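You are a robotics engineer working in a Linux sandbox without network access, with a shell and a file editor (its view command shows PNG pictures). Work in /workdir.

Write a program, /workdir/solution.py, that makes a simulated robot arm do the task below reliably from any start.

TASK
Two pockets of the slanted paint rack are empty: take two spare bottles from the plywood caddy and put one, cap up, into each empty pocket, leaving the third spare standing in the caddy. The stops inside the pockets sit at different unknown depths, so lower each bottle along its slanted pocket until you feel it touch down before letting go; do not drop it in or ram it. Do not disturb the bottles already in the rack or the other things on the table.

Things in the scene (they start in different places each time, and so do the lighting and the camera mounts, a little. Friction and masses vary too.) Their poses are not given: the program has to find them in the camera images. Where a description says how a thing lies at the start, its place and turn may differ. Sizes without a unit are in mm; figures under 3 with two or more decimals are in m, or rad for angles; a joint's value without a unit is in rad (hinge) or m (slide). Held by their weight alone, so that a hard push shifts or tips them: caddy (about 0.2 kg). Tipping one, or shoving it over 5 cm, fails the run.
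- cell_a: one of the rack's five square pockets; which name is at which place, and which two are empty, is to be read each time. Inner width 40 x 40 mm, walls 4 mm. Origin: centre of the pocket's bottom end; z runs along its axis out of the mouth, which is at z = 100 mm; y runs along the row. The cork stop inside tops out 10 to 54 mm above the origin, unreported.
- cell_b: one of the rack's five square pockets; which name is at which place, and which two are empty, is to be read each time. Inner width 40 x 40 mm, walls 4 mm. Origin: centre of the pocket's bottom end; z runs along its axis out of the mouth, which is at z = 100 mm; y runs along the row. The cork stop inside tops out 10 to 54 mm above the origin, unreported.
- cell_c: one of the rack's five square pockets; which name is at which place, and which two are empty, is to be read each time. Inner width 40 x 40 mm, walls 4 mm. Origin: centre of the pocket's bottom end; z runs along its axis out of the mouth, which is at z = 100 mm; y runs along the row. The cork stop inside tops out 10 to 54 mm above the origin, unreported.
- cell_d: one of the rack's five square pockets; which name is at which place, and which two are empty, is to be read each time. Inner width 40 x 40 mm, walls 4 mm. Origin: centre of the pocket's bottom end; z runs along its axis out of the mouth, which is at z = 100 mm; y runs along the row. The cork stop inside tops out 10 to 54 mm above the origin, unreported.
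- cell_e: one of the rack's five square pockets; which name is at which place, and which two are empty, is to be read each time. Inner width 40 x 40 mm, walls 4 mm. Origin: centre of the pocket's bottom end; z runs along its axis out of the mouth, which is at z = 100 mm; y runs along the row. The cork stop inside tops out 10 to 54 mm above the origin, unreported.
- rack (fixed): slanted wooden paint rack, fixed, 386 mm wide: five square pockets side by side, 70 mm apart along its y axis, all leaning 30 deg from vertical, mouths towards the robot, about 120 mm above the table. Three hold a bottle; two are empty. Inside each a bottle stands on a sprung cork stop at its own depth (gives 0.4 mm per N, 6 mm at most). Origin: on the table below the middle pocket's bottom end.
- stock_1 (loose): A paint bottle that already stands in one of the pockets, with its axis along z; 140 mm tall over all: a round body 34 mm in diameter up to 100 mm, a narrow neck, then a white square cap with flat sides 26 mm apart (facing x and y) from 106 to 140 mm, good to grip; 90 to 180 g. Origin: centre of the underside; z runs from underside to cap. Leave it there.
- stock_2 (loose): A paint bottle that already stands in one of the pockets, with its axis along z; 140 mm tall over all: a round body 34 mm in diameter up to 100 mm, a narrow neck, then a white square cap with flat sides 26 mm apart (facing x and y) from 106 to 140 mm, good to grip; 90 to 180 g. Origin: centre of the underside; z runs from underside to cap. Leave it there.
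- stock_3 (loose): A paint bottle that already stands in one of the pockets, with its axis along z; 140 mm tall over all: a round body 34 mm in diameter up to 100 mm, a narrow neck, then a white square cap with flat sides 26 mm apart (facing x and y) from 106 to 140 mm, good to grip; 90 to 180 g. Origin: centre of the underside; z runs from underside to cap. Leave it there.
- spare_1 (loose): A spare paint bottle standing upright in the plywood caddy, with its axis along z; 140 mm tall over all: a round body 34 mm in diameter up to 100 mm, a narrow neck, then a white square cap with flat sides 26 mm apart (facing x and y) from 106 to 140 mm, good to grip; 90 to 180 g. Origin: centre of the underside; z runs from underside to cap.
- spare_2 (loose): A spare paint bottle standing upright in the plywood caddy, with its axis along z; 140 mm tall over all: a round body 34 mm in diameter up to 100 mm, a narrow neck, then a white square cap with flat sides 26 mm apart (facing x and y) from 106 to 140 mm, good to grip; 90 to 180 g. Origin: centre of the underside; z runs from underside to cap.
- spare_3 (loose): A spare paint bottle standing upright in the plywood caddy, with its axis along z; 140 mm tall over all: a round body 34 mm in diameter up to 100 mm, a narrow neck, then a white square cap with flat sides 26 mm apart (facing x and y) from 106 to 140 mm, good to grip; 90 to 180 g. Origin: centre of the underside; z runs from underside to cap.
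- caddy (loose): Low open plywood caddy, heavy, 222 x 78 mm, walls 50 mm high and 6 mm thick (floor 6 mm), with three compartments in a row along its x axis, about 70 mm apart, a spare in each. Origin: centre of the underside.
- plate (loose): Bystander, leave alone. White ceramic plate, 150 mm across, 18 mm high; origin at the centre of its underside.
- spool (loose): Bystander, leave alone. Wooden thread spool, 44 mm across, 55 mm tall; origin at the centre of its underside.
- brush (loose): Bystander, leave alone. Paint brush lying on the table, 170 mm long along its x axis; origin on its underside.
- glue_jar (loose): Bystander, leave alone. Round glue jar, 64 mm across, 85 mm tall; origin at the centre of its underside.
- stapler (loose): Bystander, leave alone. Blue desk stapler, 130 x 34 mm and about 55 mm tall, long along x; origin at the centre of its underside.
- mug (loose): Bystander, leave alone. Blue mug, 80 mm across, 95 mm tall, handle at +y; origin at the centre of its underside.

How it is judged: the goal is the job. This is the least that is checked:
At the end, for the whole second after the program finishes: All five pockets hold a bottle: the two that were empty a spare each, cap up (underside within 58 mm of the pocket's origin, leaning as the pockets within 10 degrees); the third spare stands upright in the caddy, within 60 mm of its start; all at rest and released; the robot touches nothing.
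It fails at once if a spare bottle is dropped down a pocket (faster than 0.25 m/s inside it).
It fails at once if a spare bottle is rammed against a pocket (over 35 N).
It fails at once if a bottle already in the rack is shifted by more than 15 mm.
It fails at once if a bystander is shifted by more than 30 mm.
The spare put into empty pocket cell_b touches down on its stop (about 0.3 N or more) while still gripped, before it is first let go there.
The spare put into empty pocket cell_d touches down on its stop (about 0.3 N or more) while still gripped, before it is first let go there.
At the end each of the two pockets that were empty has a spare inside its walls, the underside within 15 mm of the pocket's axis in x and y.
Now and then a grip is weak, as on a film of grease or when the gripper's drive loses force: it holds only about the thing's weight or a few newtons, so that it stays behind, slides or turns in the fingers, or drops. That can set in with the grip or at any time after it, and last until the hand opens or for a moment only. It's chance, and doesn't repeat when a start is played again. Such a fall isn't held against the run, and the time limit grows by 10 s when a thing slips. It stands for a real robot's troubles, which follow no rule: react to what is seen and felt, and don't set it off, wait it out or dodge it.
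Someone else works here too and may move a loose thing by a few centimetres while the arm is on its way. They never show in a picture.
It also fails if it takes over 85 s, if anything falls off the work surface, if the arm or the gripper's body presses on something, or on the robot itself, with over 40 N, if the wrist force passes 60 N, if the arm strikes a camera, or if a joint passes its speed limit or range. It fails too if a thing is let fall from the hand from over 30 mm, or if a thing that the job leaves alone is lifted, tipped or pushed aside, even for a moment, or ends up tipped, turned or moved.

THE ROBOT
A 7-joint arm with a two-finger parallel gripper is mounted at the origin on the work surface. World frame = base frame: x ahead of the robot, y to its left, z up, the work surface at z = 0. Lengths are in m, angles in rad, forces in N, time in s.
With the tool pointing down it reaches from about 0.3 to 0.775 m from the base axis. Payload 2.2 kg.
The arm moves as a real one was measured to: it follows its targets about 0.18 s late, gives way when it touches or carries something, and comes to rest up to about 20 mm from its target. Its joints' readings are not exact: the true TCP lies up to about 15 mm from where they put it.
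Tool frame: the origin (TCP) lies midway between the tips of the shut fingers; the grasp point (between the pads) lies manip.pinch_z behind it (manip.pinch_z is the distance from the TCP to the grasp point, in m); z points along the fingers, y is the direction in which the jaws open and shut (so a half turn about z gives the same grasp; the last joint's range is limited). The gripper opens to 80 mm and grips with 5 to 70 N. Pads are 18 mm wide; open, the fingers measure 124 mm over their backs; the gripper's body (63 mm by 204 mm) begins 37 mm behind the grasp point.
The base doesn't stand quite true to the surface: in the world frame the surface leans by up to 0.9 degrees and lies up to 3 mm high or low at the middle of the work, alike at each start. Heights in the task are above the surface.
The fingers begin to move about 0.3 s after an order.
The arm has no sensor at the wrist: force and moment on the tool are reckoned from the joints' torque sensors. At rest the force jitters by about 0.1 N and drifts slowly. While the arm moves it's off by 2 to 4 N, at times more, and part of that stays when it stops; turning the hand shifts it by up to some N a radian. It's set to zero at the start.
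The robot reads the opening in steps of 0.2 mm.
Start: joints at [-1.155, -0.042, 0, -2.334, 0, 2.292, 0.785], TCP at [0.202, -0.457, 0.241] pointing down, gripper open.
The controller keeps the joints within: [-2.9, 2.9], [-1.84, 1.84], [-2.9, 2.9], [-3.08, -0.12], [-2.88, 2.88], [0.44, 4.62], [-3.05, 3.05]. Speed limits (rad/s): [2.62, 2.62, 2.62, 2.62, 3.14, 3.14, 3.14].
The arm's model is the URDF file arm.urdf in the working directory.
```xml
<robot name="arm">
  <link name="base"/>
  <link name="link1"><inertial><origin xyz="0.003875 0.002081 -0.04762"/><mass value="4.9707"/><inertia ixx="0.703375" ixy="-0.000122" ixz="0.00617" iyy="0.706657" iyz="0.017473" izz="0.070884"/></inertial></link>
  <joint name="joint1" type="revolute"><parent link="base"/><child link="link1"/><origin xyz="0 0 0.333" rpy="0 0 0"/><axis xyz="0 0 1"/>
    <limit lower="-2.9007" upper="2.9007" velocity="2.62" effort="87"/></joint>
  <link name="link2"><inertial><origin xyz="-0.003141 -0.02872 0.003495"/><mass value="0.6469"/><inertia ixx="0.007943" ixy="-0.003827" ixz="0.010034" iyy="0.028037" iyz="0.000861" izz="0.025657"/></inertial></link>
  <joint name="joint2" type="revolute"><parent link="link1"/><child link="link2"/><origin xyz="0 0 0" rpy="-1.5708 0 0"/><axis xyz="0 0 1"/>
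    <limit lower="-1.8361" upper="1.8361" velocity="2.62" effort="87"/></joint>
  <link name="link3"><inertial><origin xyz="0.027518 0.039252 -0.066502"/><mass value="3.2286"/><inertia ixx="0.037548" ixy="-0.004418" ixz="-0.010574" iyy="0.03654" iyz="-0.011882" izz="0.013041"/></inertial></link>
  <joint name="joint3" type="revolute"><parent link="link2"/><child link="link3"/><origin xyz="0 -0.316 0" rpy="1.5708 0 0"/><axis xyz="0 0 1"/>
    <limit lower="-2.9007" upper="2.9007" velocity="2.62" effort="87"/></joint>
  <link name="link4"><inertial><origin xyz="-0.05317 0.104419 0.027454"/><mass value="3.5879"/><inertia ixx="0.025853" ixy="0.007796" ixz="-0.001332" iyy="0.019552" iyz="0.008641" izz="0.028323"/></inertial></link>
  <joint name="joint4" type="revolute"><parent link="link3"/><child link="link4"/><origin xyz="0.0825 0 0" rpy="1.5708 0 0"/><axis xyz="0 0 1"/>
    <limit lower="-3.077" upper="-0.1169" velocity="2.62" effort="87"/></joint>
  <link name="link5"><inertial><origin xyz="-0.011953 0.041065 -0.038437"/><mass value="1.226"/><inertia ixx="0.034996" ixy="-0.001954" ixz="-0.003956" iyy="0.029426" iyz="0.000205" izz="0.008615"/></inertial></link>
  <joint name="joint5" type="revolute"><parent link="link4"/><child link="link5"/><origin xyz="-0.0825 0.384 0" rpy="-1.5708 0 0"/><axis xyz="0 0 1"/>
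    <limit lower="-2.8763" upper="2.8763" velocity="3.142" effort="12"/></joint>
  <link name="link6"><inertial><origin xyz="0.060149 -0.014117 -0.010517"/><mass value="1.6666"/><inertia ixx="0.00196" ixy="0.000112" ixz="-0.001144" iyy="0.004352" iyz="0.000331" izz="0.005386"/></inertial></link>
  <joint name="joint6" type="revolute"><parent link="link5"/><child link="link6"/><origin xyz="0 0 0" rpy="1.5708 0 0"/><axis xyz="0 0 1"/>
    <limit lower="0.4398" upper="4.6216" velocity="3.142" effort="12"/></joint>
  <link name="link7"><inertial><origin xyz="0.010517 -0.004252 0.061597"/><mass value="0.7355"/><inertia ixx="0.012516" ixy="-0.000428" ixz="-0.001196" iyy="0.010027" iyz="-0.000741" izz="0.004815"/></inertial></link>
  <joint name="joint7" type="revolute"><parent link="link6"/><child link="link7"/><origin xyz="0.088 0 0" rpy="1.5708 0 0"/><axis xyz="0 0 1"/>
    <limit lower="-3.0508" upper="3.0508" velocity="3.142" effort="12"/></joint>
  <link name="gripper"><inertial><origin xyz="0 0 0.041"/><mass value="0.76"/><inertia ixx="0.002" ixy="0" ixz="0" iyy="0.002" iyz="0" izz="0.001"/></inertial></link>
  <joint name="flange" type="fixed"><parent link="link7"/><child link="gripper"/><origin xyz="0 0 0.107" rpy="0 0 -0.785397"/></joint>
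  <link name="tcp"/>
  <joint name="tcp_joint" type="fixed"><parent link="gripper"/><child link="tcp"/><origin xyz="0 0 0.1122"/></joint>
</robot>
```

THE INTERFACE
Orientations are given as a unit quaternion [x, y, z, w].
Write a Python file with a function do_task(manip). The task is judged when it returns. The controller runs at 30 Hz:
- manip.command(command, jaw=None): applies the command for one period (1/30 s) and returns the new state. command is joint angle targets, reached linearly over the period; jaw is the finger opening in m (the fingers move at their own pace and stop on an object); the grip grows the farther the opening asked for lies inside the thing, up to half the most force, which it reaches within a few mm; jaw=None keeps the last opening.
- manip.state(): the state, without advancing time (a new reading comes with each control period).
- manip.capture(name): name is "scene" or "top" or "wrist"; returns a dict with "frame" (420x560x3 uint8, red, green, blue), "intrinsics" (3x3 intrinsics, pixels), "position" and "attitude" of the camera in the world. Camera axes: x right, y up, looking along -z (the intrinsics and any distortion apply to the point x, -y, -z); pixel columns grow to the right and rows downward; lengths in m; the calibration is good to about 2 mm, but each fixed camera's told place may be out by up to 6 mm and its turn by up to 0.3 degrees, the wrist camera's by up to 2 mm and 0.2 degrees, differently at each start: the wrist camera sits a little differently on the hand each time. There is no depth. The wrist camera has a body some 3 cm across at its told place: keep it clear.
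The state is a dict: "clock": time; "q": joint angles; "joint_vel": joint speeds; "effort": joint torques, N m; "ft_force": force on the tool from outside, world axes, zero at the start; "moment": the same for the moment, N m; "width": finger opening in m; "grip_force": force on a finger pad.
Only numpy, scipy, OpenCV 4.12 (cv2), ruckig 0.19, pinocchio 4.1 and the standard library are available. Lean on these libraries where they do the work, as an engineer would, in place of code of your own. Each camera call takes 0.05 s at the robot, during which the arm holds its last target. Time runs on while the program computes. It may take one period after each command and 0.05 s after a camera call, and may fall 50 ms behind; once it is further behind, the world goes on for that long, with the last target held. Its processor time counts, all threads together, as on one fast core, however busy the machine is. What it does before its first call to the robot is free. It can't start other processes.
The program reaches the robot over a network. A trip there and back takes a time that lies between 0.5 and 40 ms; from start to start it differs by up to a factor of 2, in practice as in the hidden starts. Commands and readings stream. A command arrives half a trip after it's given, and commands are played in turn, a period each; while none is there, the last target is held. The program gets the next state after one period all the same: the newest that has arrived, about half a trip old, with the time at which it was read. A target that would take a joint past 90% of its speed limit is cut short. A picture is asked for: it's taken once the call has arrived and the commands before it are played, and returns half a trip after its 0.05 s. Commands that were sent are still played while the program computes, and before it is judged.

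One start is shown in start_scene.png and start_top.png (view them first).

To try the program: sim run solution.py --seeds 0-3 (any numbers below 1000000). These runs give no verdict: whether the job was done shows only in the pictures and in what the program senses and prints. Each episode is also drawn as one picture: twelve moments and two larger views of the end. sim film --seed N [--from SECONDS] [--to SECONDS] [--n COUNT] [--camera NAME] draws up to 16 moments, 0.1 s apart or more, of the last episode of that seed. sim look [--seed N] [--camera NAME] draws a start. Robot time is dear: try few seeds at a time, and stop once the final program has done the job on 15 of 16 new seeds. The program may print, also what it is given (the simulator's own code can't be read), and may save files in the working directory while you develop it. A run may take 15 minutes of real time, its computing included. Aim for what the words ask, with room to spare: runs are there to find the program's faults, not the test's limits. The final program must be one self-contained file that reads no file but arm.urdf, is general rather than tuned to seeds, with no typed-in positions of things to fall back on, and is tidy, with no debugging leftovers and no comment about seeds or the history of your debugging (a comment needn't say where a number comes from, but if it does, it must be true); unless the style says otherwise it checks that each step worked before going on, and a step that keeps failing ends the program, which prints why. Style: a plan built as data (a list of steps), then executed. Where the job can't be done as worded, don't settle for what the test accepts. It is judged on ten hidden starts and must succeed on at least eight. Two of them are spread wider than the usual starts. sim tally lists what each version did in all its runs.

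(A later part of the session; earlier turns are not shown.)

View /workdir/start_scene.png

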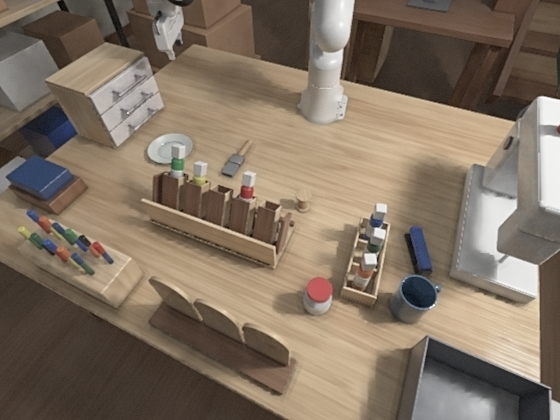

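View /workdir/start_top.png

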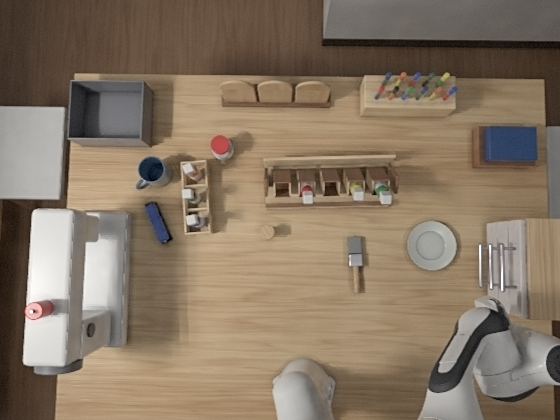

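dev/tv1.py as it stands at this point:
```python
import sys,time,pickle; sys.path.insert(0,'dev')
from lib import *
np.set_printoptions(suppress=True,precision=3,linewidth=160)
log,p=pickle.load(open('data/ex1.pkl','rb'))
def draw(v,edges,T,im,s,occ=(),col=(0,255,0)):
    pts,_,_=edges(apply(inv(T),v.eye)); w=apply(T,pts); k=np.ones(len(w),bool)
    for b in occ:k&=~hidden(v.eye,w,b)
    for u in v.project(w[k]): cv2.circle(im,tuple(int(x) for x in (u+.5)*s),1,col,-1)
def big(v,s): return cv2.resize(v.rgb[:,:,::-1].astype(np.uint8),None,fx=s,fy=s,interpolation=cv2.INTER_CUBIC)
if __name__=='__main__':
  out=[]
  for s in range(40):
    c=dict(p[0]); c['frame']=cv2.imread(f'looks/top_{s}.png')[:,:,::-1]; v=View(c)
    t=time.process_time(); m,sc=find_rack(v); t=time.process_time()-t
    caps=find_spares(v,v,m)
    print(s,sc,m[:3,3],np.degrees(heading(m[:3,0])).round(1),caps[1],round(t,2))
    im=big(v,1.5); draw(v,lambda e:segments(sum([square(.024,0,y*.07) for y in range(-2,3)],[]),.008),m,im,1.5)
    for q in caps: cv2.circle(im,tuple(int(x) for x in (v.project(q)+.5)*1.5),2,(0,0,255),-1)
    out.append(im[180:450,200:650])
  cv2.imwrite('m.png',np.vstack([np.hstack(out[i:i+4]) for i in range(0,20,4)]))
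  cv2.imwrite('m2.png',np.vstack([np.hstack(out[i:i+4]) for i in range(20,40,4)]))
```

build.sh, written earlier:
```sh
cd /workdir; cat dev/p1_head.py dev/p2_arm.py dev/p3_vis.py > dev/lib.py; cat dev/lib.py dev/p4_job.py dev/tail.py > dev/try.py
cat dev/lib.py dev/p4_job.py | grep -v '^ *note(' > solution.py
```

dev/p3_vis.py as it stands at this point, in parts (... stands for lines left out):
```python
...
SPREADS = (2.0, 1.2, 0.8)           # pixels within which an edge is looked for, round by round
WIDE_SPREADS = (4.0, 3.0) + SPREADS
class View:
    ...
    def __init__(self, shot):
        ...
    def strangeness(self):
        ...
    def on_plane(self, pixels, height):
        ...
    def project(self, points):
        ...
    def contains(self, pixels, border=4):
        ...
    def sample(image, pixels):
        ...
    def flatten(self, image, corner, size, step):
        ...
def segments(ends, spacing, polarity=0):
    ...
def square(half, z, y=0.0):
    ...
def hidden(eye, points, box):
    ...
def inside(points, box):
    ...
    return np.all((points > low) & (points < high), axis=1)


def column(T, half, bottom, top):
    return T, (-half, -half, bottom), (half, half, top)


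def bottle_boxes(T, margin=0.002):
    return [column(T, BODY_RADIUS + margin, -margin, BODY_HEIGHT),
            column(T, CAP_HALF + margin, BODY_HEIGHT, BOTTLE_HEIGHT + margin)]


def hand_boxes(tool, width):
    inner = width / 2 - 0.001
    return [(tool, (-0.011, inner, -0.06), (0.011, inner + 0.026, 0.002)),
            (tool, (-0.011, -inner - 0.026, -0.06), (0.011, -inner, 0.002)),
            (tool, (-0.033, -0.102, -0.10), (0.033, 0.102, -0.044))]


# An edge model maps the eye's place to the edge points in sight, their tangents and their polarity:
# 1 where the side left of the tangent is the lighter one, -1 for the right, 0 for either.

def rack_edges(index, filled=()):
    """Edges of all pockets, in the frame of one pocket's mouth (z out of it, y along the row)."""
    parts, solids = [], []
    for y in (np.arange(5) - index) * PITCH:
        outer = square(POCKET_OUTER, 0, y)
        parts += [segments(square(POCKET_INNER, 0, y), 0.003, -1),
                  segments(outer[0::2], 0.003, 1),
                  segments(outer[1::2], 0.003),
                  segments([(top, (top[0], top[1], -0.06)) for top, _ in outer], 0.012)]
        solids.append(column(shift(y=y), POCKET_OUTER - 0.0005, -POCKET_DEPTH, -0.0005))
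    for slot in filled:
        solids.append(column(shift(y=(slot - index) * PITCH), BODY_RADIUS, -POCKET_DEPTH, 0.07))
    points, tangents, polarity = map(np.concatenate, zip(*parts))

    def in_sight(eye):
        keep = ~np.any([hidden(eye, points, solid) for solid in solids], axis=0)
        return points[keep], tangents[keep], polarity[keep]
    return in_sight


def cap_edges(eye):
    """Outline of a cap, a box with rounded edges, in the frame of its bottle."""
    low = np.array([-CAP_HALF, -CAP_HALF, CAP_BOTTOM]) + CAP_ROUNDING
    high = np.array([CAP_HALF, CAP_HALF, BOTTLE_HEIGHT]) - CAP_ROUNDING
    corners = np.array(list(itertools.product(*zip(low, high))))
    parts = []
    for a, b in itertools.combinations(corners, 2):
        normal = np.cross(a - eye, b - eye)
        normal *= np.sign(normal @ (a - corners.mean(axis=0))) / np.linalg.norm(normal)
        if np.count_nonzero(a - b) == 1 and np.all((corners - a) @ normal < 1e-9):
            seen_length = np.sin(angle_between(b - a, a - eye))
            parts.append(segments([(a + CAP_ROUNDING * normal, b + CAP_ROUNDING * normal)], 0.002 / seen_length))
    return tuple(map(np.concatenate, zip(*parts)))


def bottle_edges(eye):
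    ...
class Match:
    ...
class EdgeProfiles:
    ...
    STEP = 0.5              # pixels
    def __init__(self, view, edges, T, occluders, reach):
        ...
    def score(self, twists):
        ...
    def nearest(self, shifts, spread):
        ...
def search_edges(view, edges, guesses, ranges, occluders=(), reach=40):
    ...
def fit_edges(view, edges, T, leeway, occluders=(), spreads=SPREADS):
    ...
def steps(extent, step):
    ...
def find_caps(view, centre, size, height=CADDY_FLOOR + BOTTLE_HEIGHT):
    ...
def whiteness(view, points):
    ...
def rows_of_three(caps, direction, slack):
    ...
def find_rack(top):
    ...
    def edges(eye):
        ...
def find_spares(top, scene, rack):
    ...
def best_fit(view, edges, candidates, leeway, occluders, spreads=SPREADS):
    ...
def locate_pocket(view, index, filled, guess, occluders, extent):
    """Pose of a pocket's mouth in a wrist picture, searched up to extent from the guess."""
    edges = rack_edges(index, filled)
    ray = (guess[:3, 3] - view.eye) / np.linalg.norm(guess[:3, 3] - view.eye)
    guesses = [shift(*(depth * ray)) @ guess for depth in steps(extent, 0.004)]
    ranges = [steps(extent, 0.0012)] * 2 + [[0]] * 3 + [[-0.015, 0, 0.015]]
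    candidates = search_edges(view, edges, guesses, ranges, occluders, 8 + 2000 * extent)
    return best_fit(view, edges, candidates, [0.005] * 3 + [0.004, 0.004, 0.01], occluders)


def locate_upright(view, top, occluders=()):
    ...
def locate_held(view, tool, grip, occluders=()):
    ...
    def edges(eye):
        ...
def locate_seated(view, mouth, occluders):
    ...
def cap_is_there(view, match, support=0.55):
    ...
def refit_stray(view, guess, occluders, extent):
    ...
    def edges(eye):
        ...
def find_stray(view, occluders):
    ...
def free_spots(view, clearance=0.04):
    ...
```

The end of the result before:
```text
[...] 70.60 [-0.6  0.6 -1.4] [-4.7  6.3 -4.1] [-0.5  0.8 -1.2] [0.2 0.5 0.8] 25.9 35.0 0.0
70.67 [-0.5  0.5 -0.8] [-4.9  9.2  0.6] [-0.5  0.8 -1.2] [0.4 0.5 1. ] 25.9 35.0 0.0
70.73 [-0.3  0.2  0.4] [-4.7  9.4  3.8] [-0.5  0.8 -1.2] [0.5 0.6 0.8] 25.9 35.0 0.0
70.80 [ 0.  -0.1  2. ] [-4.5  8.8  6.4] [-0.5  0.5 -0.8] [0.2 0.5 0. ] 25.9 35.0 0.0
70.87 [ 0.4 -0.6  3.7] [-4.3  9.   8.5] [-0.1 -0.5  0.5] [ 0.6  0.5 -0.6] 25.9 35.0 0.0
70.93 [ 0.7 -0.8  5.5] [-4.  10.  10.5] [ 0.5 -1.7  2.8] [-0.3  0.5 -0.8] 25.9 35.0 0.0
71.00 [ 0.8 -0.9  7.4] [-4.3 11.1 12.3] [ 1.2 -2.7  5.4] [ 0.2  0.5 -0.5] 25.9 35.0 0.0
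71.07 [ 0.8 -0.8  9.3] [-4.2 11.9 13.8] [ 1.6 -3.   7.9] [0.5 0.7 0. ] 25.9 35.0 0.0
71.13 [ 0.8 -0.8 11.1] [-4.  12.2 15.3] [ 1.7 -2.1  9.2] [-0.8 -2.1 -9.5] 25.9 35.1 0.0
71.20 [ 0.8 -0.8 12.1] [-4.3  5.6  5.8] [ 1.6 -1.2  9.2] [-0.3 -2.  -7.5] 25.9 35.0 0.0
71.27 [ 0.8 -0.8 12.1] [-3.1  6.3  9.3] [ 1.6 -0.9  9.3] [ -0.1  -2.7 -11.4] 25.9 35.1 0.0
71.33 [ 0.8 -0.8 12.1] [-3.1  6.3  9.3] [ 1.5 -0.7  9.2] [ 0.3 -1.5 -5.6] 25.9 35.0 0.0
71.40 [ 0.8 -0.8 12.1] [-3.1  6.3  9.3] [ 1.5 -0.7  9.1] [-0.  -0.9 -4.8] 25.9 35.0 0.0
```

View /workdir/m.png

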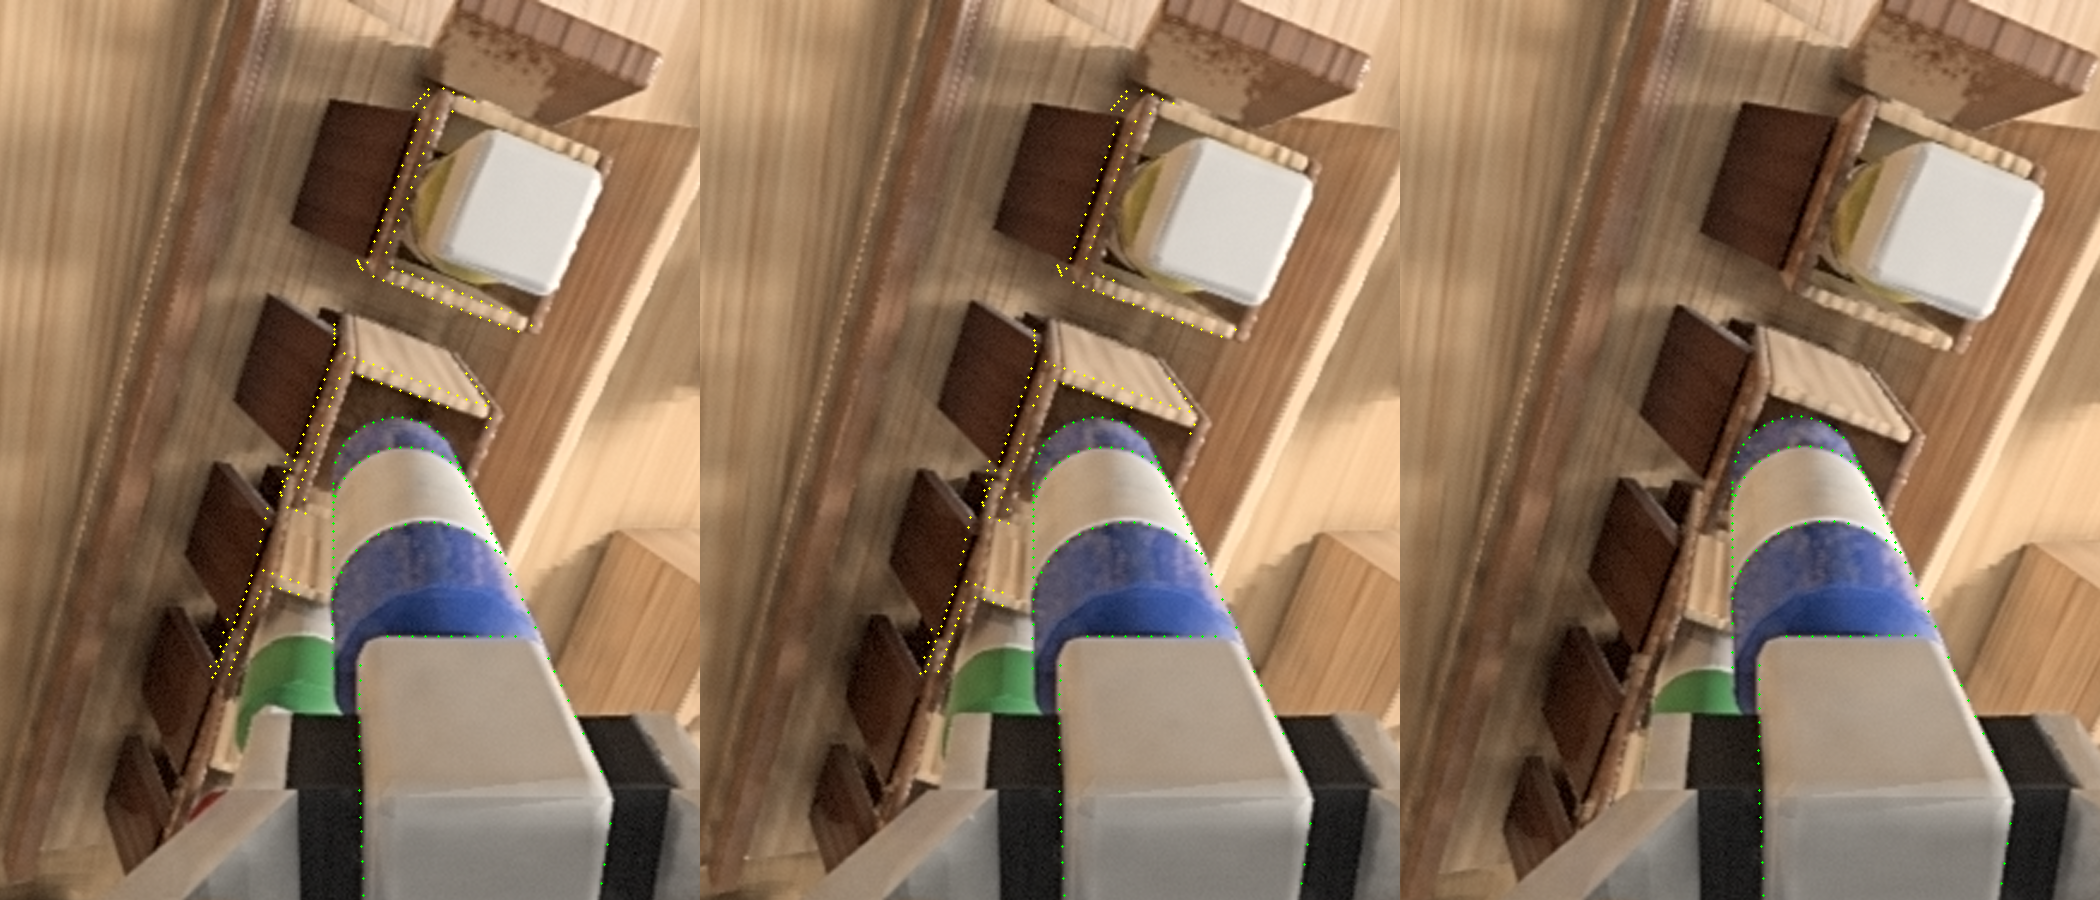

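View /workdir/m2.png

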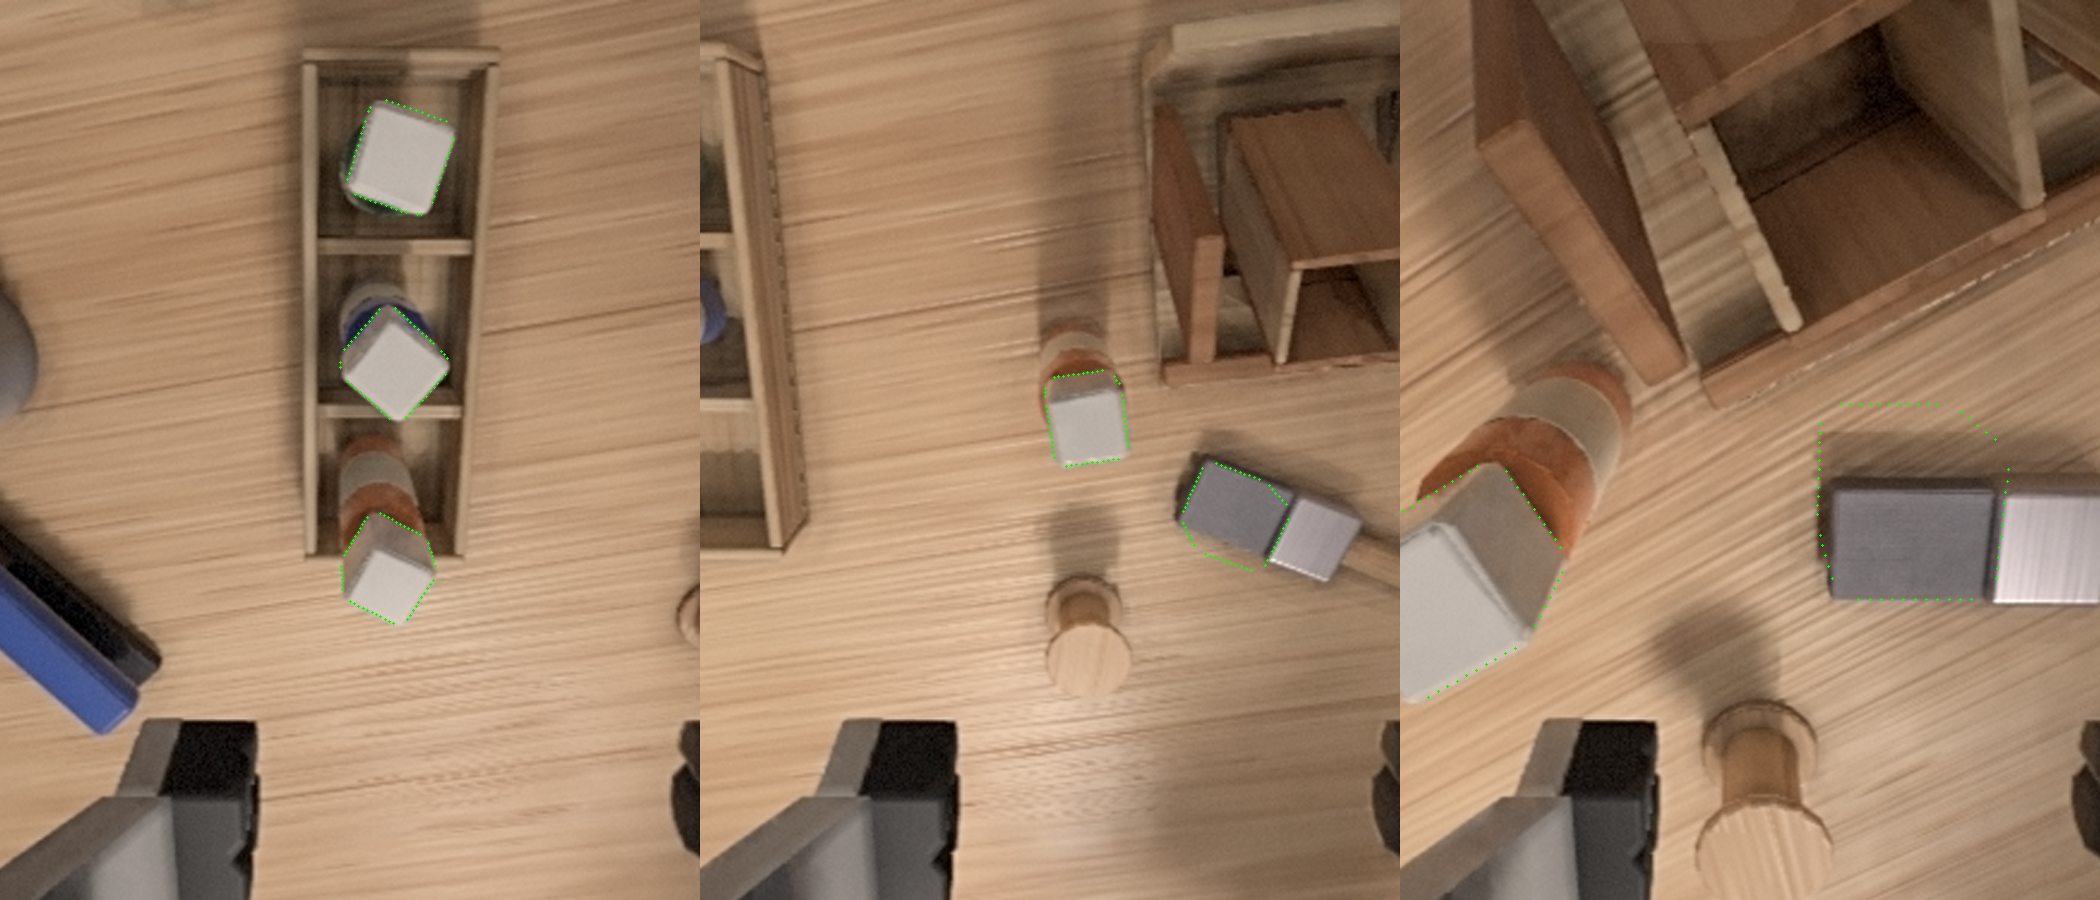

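```bash
cd /workdir; python3 - <<'E'
import sys; sys.path.insert(0,'dev')
from tv1 import *
out=[]
for tag,t in (('40133034',70.3),('40133034',68.1),('44170029',74.8)):
    log,pics=pickle.load(open(f'data/run_{tag}.pkl','rb')); F=pickle.load(open(f'data/fit_{tag}.pkl','rb'))
    c=min(pics,key=lambda c:abs(c['state']['clock']-t)); v=View(c); im=big(v,6)
    for name,eye,a,T,s in F:
        if np.linalg.norm(eye-v.eye)<1e-9 and name=='locate_pocket': draw(v,rack_edges(a[0],a[1]),T,im,6,a[3],(0,255,255))
    out.append(im[200:1500,1520:2300])
cv2.imwrite('m.png',np.hstack(out))
E
```

View /workdir/m.png

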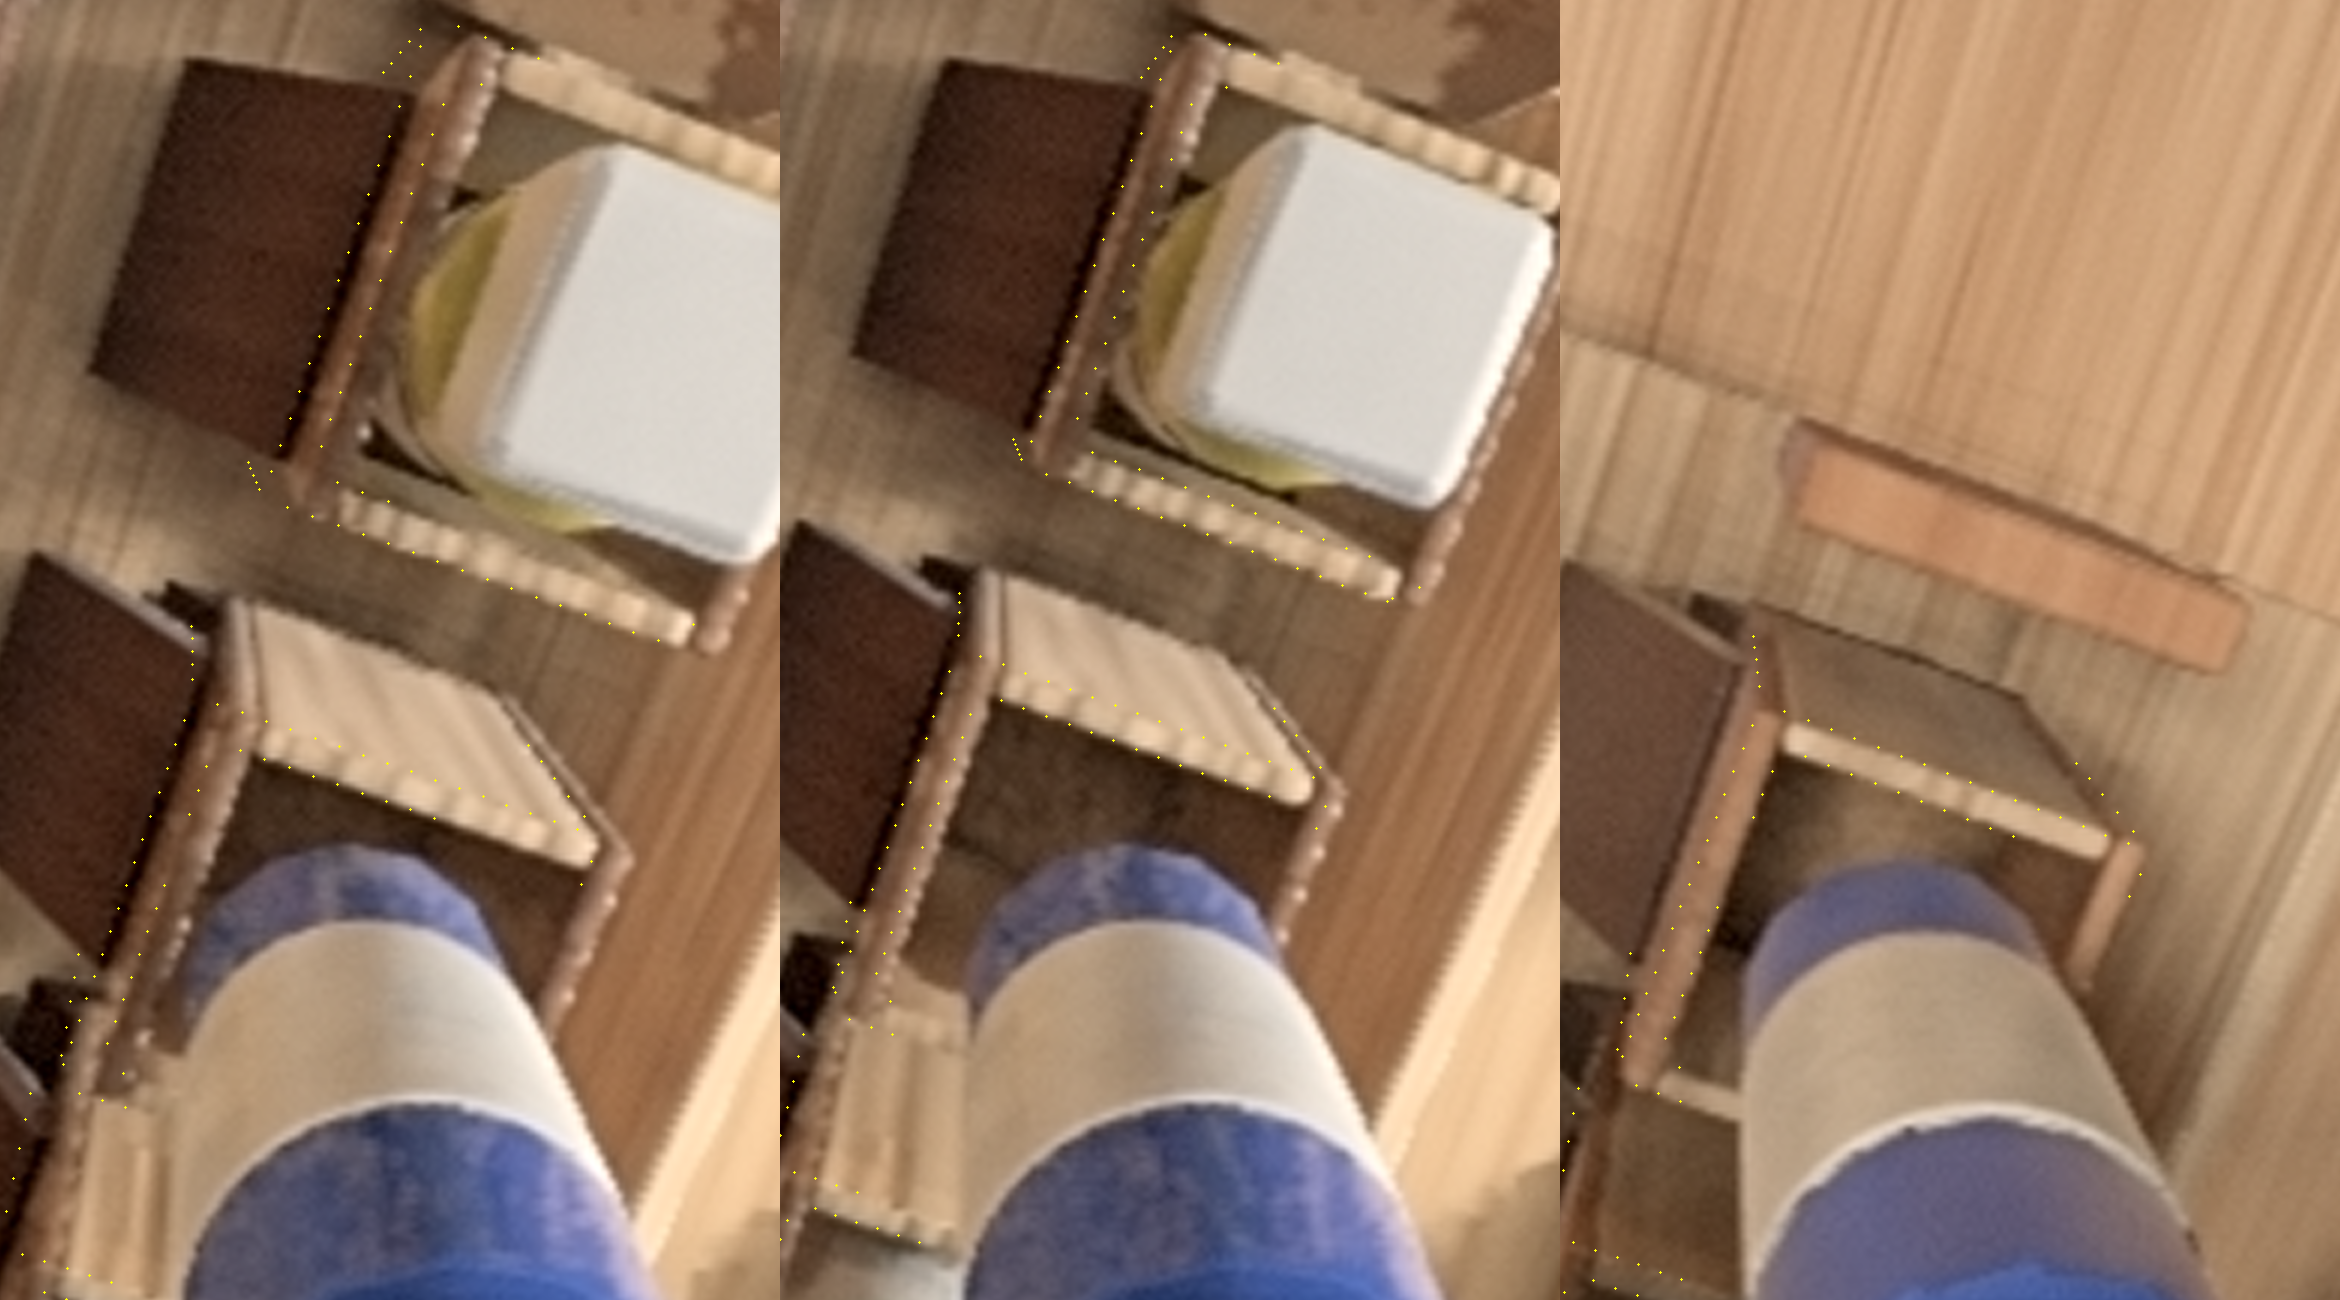

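```bash
cd /workdir; python3 - <<'E'
s=open('dev/p3_vis.py').read()
a=s.index('def bottle_boxes'); b=s.index('def hand_boxes')
s=s[:a]+'''def round_column(T, radius, bottom, top):
    """Four boxes that together make an octagonal prism around a cylinder."""
    low, high = (-radius, -0.42 * radius, bottom), (radius, 0.42 * radius, top)
    return [(T @ turn(z=k * np.pi / 4), low, high) for k in range(4)]


def bottle_boxes(T, margin=0.001):
    return [*round_column(T, BODY_RADIUS + margin, -margin, BODY_HEIGHT),
            column(T, CAP_HALF + margin, BODY_HEIGHT, BOTTLE_HEIGHT + margin)]


'''+s[b:]
a=s.index('def rack_edges'); b=s.index('def cap_edges')
s=s[:a]+'''def rack_edges(index, filled=()):
    """Edges of all pockets, in the frame of one pocket's mouth (z out of it, y along the row).

    The walls across the row are pale and stand between the brown upper and lower walls.
    """
    parts, solids = [], []
    for y in (np.arange(5) - index) * PITCH:
        outer = square(POCKET_OUTER, 0, y)
        parts += [segments(square(POCKET_INNER, 0, y), 0.003, -1),
                  segments(outer[0::2], 0.003, 1),
                  segments(outer[1::2], 0.003),
                  segments([(top, (top[0], top[1], -0.08)) for top, _ in outer], 0.012)]
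        for side, end in itertools.product((1, -1), repeat=2):
            seam = np.array([side * POCKET_INNER, y + end * POCKET_OUTER, 0])
            parts += [segments([(seam, seam - 0.08 * UP)], 0.006, -side * end),
                      segments([(seam - (0, end * (POCKET_OUTER - POCKET_INNER), 0), seam)], 0.002, side * end)]
        solids.append(column(shift(y=y), POCKET_OUTER - 0.0005, -POCKET_DEPTH, -0.0005))
    for slot in filled:
        solids.append(column(shift(y=(slot - index) * PITCH), CAP_HALF, 0, 0.07))
    points, tangents, polarity = map(np.concatenate, zip(*parts))
    brown_rim = (np.abs(points[:, 0]) > POCKET_OUTER - 1e-6) & (points[:, 2] == 0)

    def in_sight(eye):
        keep = ~np.any([hidden(eye, points, solid) for solid in solids], axis=0)
        # A brown rim hardly shows against its own wall's outer face.
        keep &= ~(brown_rim & (eye[0] / points[:, 0].clip(-1, 1).round(9).__add__(1e-12) > 1))
        return points[keep], tangents[keep], polarity[keep]
    return in_sight


'''.replace("(eye[0] / points[:, 0].clip(-1, 1).round(9).__add__(1e-12) > 1)","(eye[0] * np.sign(points[:, 0]) > POCKET_OUTER)").replace("0.006, -side * end","0.006, side * end")+s[b:]
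s=s.replace("    ranges = [steps(extent, 0.0012)] * 2 + [[0]] * 3 + [[-0.015, 0, 0.015]]","    ranges = [steps(extent, 0.0012)] * 2 + [[0]] * 3 + [steps(0.5 * extent, 0.5 * extent)]")
open('dev/p3_vis.py','w').write(s)
E
sh dev/build.sh
cat > dev/replay.py <<'E'
import sys,glob; sys.path.insert(0,'dev')
from tv1 import *
np.set_printoptions(precision=1)
kin=Kinematics(); G=FLIP@shift(z=-.118); out=[]; rng=np.random.default_rng(0)
for f in sorted(glob.glob('data/run_*.pkl')):
    log,pics=pickle.load(open(f,'rb')); m,filled=find_rack(View(pics[0])); filled=set(filled.tolist()); mouth=None
    for c in pics:
        if c['name']!='wrist' or abs(c['state']['width']-.026)>.001: continue
        tool=kin.forward(c['state']['q']); B=tool@G
        if angle_between(B[:3,2],m[:3,2])>.1: continue
        if B[2,3]>.2:
            if mouth is not None: filled.add(idx)
            idx=min(set(range(5))-filled); mouth=m@shift(y=(idx-2)*.07); ext=.03; print(f[9:17],idx,end=': ')
        elif apply(inv(mouth),B[:3,3])[2]<.005: print(); continue
        else: ext=.008
        v=View(c); H=locate_held(v,tool,G); occ=hand_boxes(tool,.026)+bottle_boxes(tool@H.pose)
        P=locate_pocket(v,idx,filled,mouth,occ,ext)
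        alt=[np.linalg.norm((inv(P.pose)@locate_pocket(v,idx,filled,P.pose@shift(*rng.uniform(-.6,.6,3)*ext),occ,ext).pose)[:2,3]) for _ in range(2)]
        print((inv(mouth)@P.pose)[:3,3]*1e3,'%.2f/%.1f'%(P.support,max(alt)*1e3),end='  '); mouth=P.pose
        if ext<.01 and apply(inv(mouth),B[:3,3])[2]<.02:
            im=big(v,3); draw(v,rack_edges(idx,filled),mouth,im,3,occ,(0,255,255)); out.append(im[330:750,760:1120])
n=len(out); out=out[::max(1,n//18)][:18]
while len(out)%6: out.append(out[0]*0)
cv2.imwrite('m.png',np.vstack([np.hstack(out[i:i+6]) for i in range(0,len(out),6)]))
E
OMP_NUM_THREADS=1 python3 dev/replay.py
```

View /workdir/m.png

```text
40133034 0: [  5.2 -11.1  -0.6] 0.76/0.0  [-2.4  1.6 -1.1] 0.76/0.0  [-0.5  0.5  0.1] 0.75/0.0  
40133034 3: [ 8.8 -5.9 -0.7] 0.74/0.0  [-2.8  0.8 -0.4] 0.73/0.0  [-0.5  0.2 -0. ] 0.73/0.0  [-0.2  0.1  0.1] 0.73/0.0  
[ 0.7 -0.1  0.4] 0.74/0.0  [-0.  -0.1 -0. ] 0.74/0.0  [-0.5  0.1 -0.3] 0.74/0.0  
40461319 2: [  7.9 -24.4  -2.6] 0.82/0.0  [-2.5  1.9 -0.9] 0.78/0.1  [-0.1  0.1  0.1] 0.78/0.0  
40568603 2: [14.8 -6.8 -7.2] 0.79/0.0  [-2.9  1.4 -0.2] 0.80/0.0  [0.1 0.1 0.1] 0.79/0.0  [-0.2  0.   0.1] 0.78/0.0  
40568603 3: [15.4 -4.9 -6.6] 0.72/0.0  [-3.   0.7 -1. ] 0.73/0.0  [-0.1  0.1  0.2] 0.71/0.1  
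41452208 2: [12.8 -4.1 -3.9] 0.76/0.0  [-3.1  0.8 -0.3] 0.72/0.0  [-0.   0.1  0.3] 0.71/0.0  
41452208 4: [12.2 -0.8 -5.4] 0.73/0.1  [-2.9  0.1  0.5] 0.76/0.1  [-0.   0.1  0.4] 0.75/0.0  
41606874 0: [  1.9 -11.8   3. ] 0.77/44.1  [-2.7  1.2 -1.2] 0.65/0.0  [0.1 0.  0.2] 0.65/0.0  
41606874 3: [ 6.  -5.4  1.8] 0.73/0.0  [-3.   0.   0.3] 0.72/0.0  [-0.1 -0.   0.3] 0.73/0.0  [-0.1  0.1  0.1] 0.73/0.0  
42201468 0: [ 8.  -8.5  3.3] 0.85/0.0  [-2.4  2.  -0.2] 0.70/0.0  [-0.4  0.5  0.1] 0.71/0.0  
42910281 2: [ 5.5 -5.6 -0.2] 0.72/0.0  [-2.8  1.6  0.3] 0.74/0.0  [0.1 0.1 0.2] 0.77/0.0  
42910281 4: [ 5.5 -2.2  0.1] 0.68/0.0  [-3.1  0.2 -0.6] 0.69/0.1  [0.1 0.1 0.2] 0.73/0.0  
44170029 1: [ 7.5 -8.2 -0.8] 0.89/0.0  [-1.7  2.  -0.1] 0.84/0.0  [-0.4  0.5 -0. ] 0.84/0.0  
44170029 4: [12.2 -2.7 -0.4] 0.85/0.1  [-2.5  0.5 -1.6] 0.82/0.1  [-0.5 -0.  -0.9] 0.84/0.1
```

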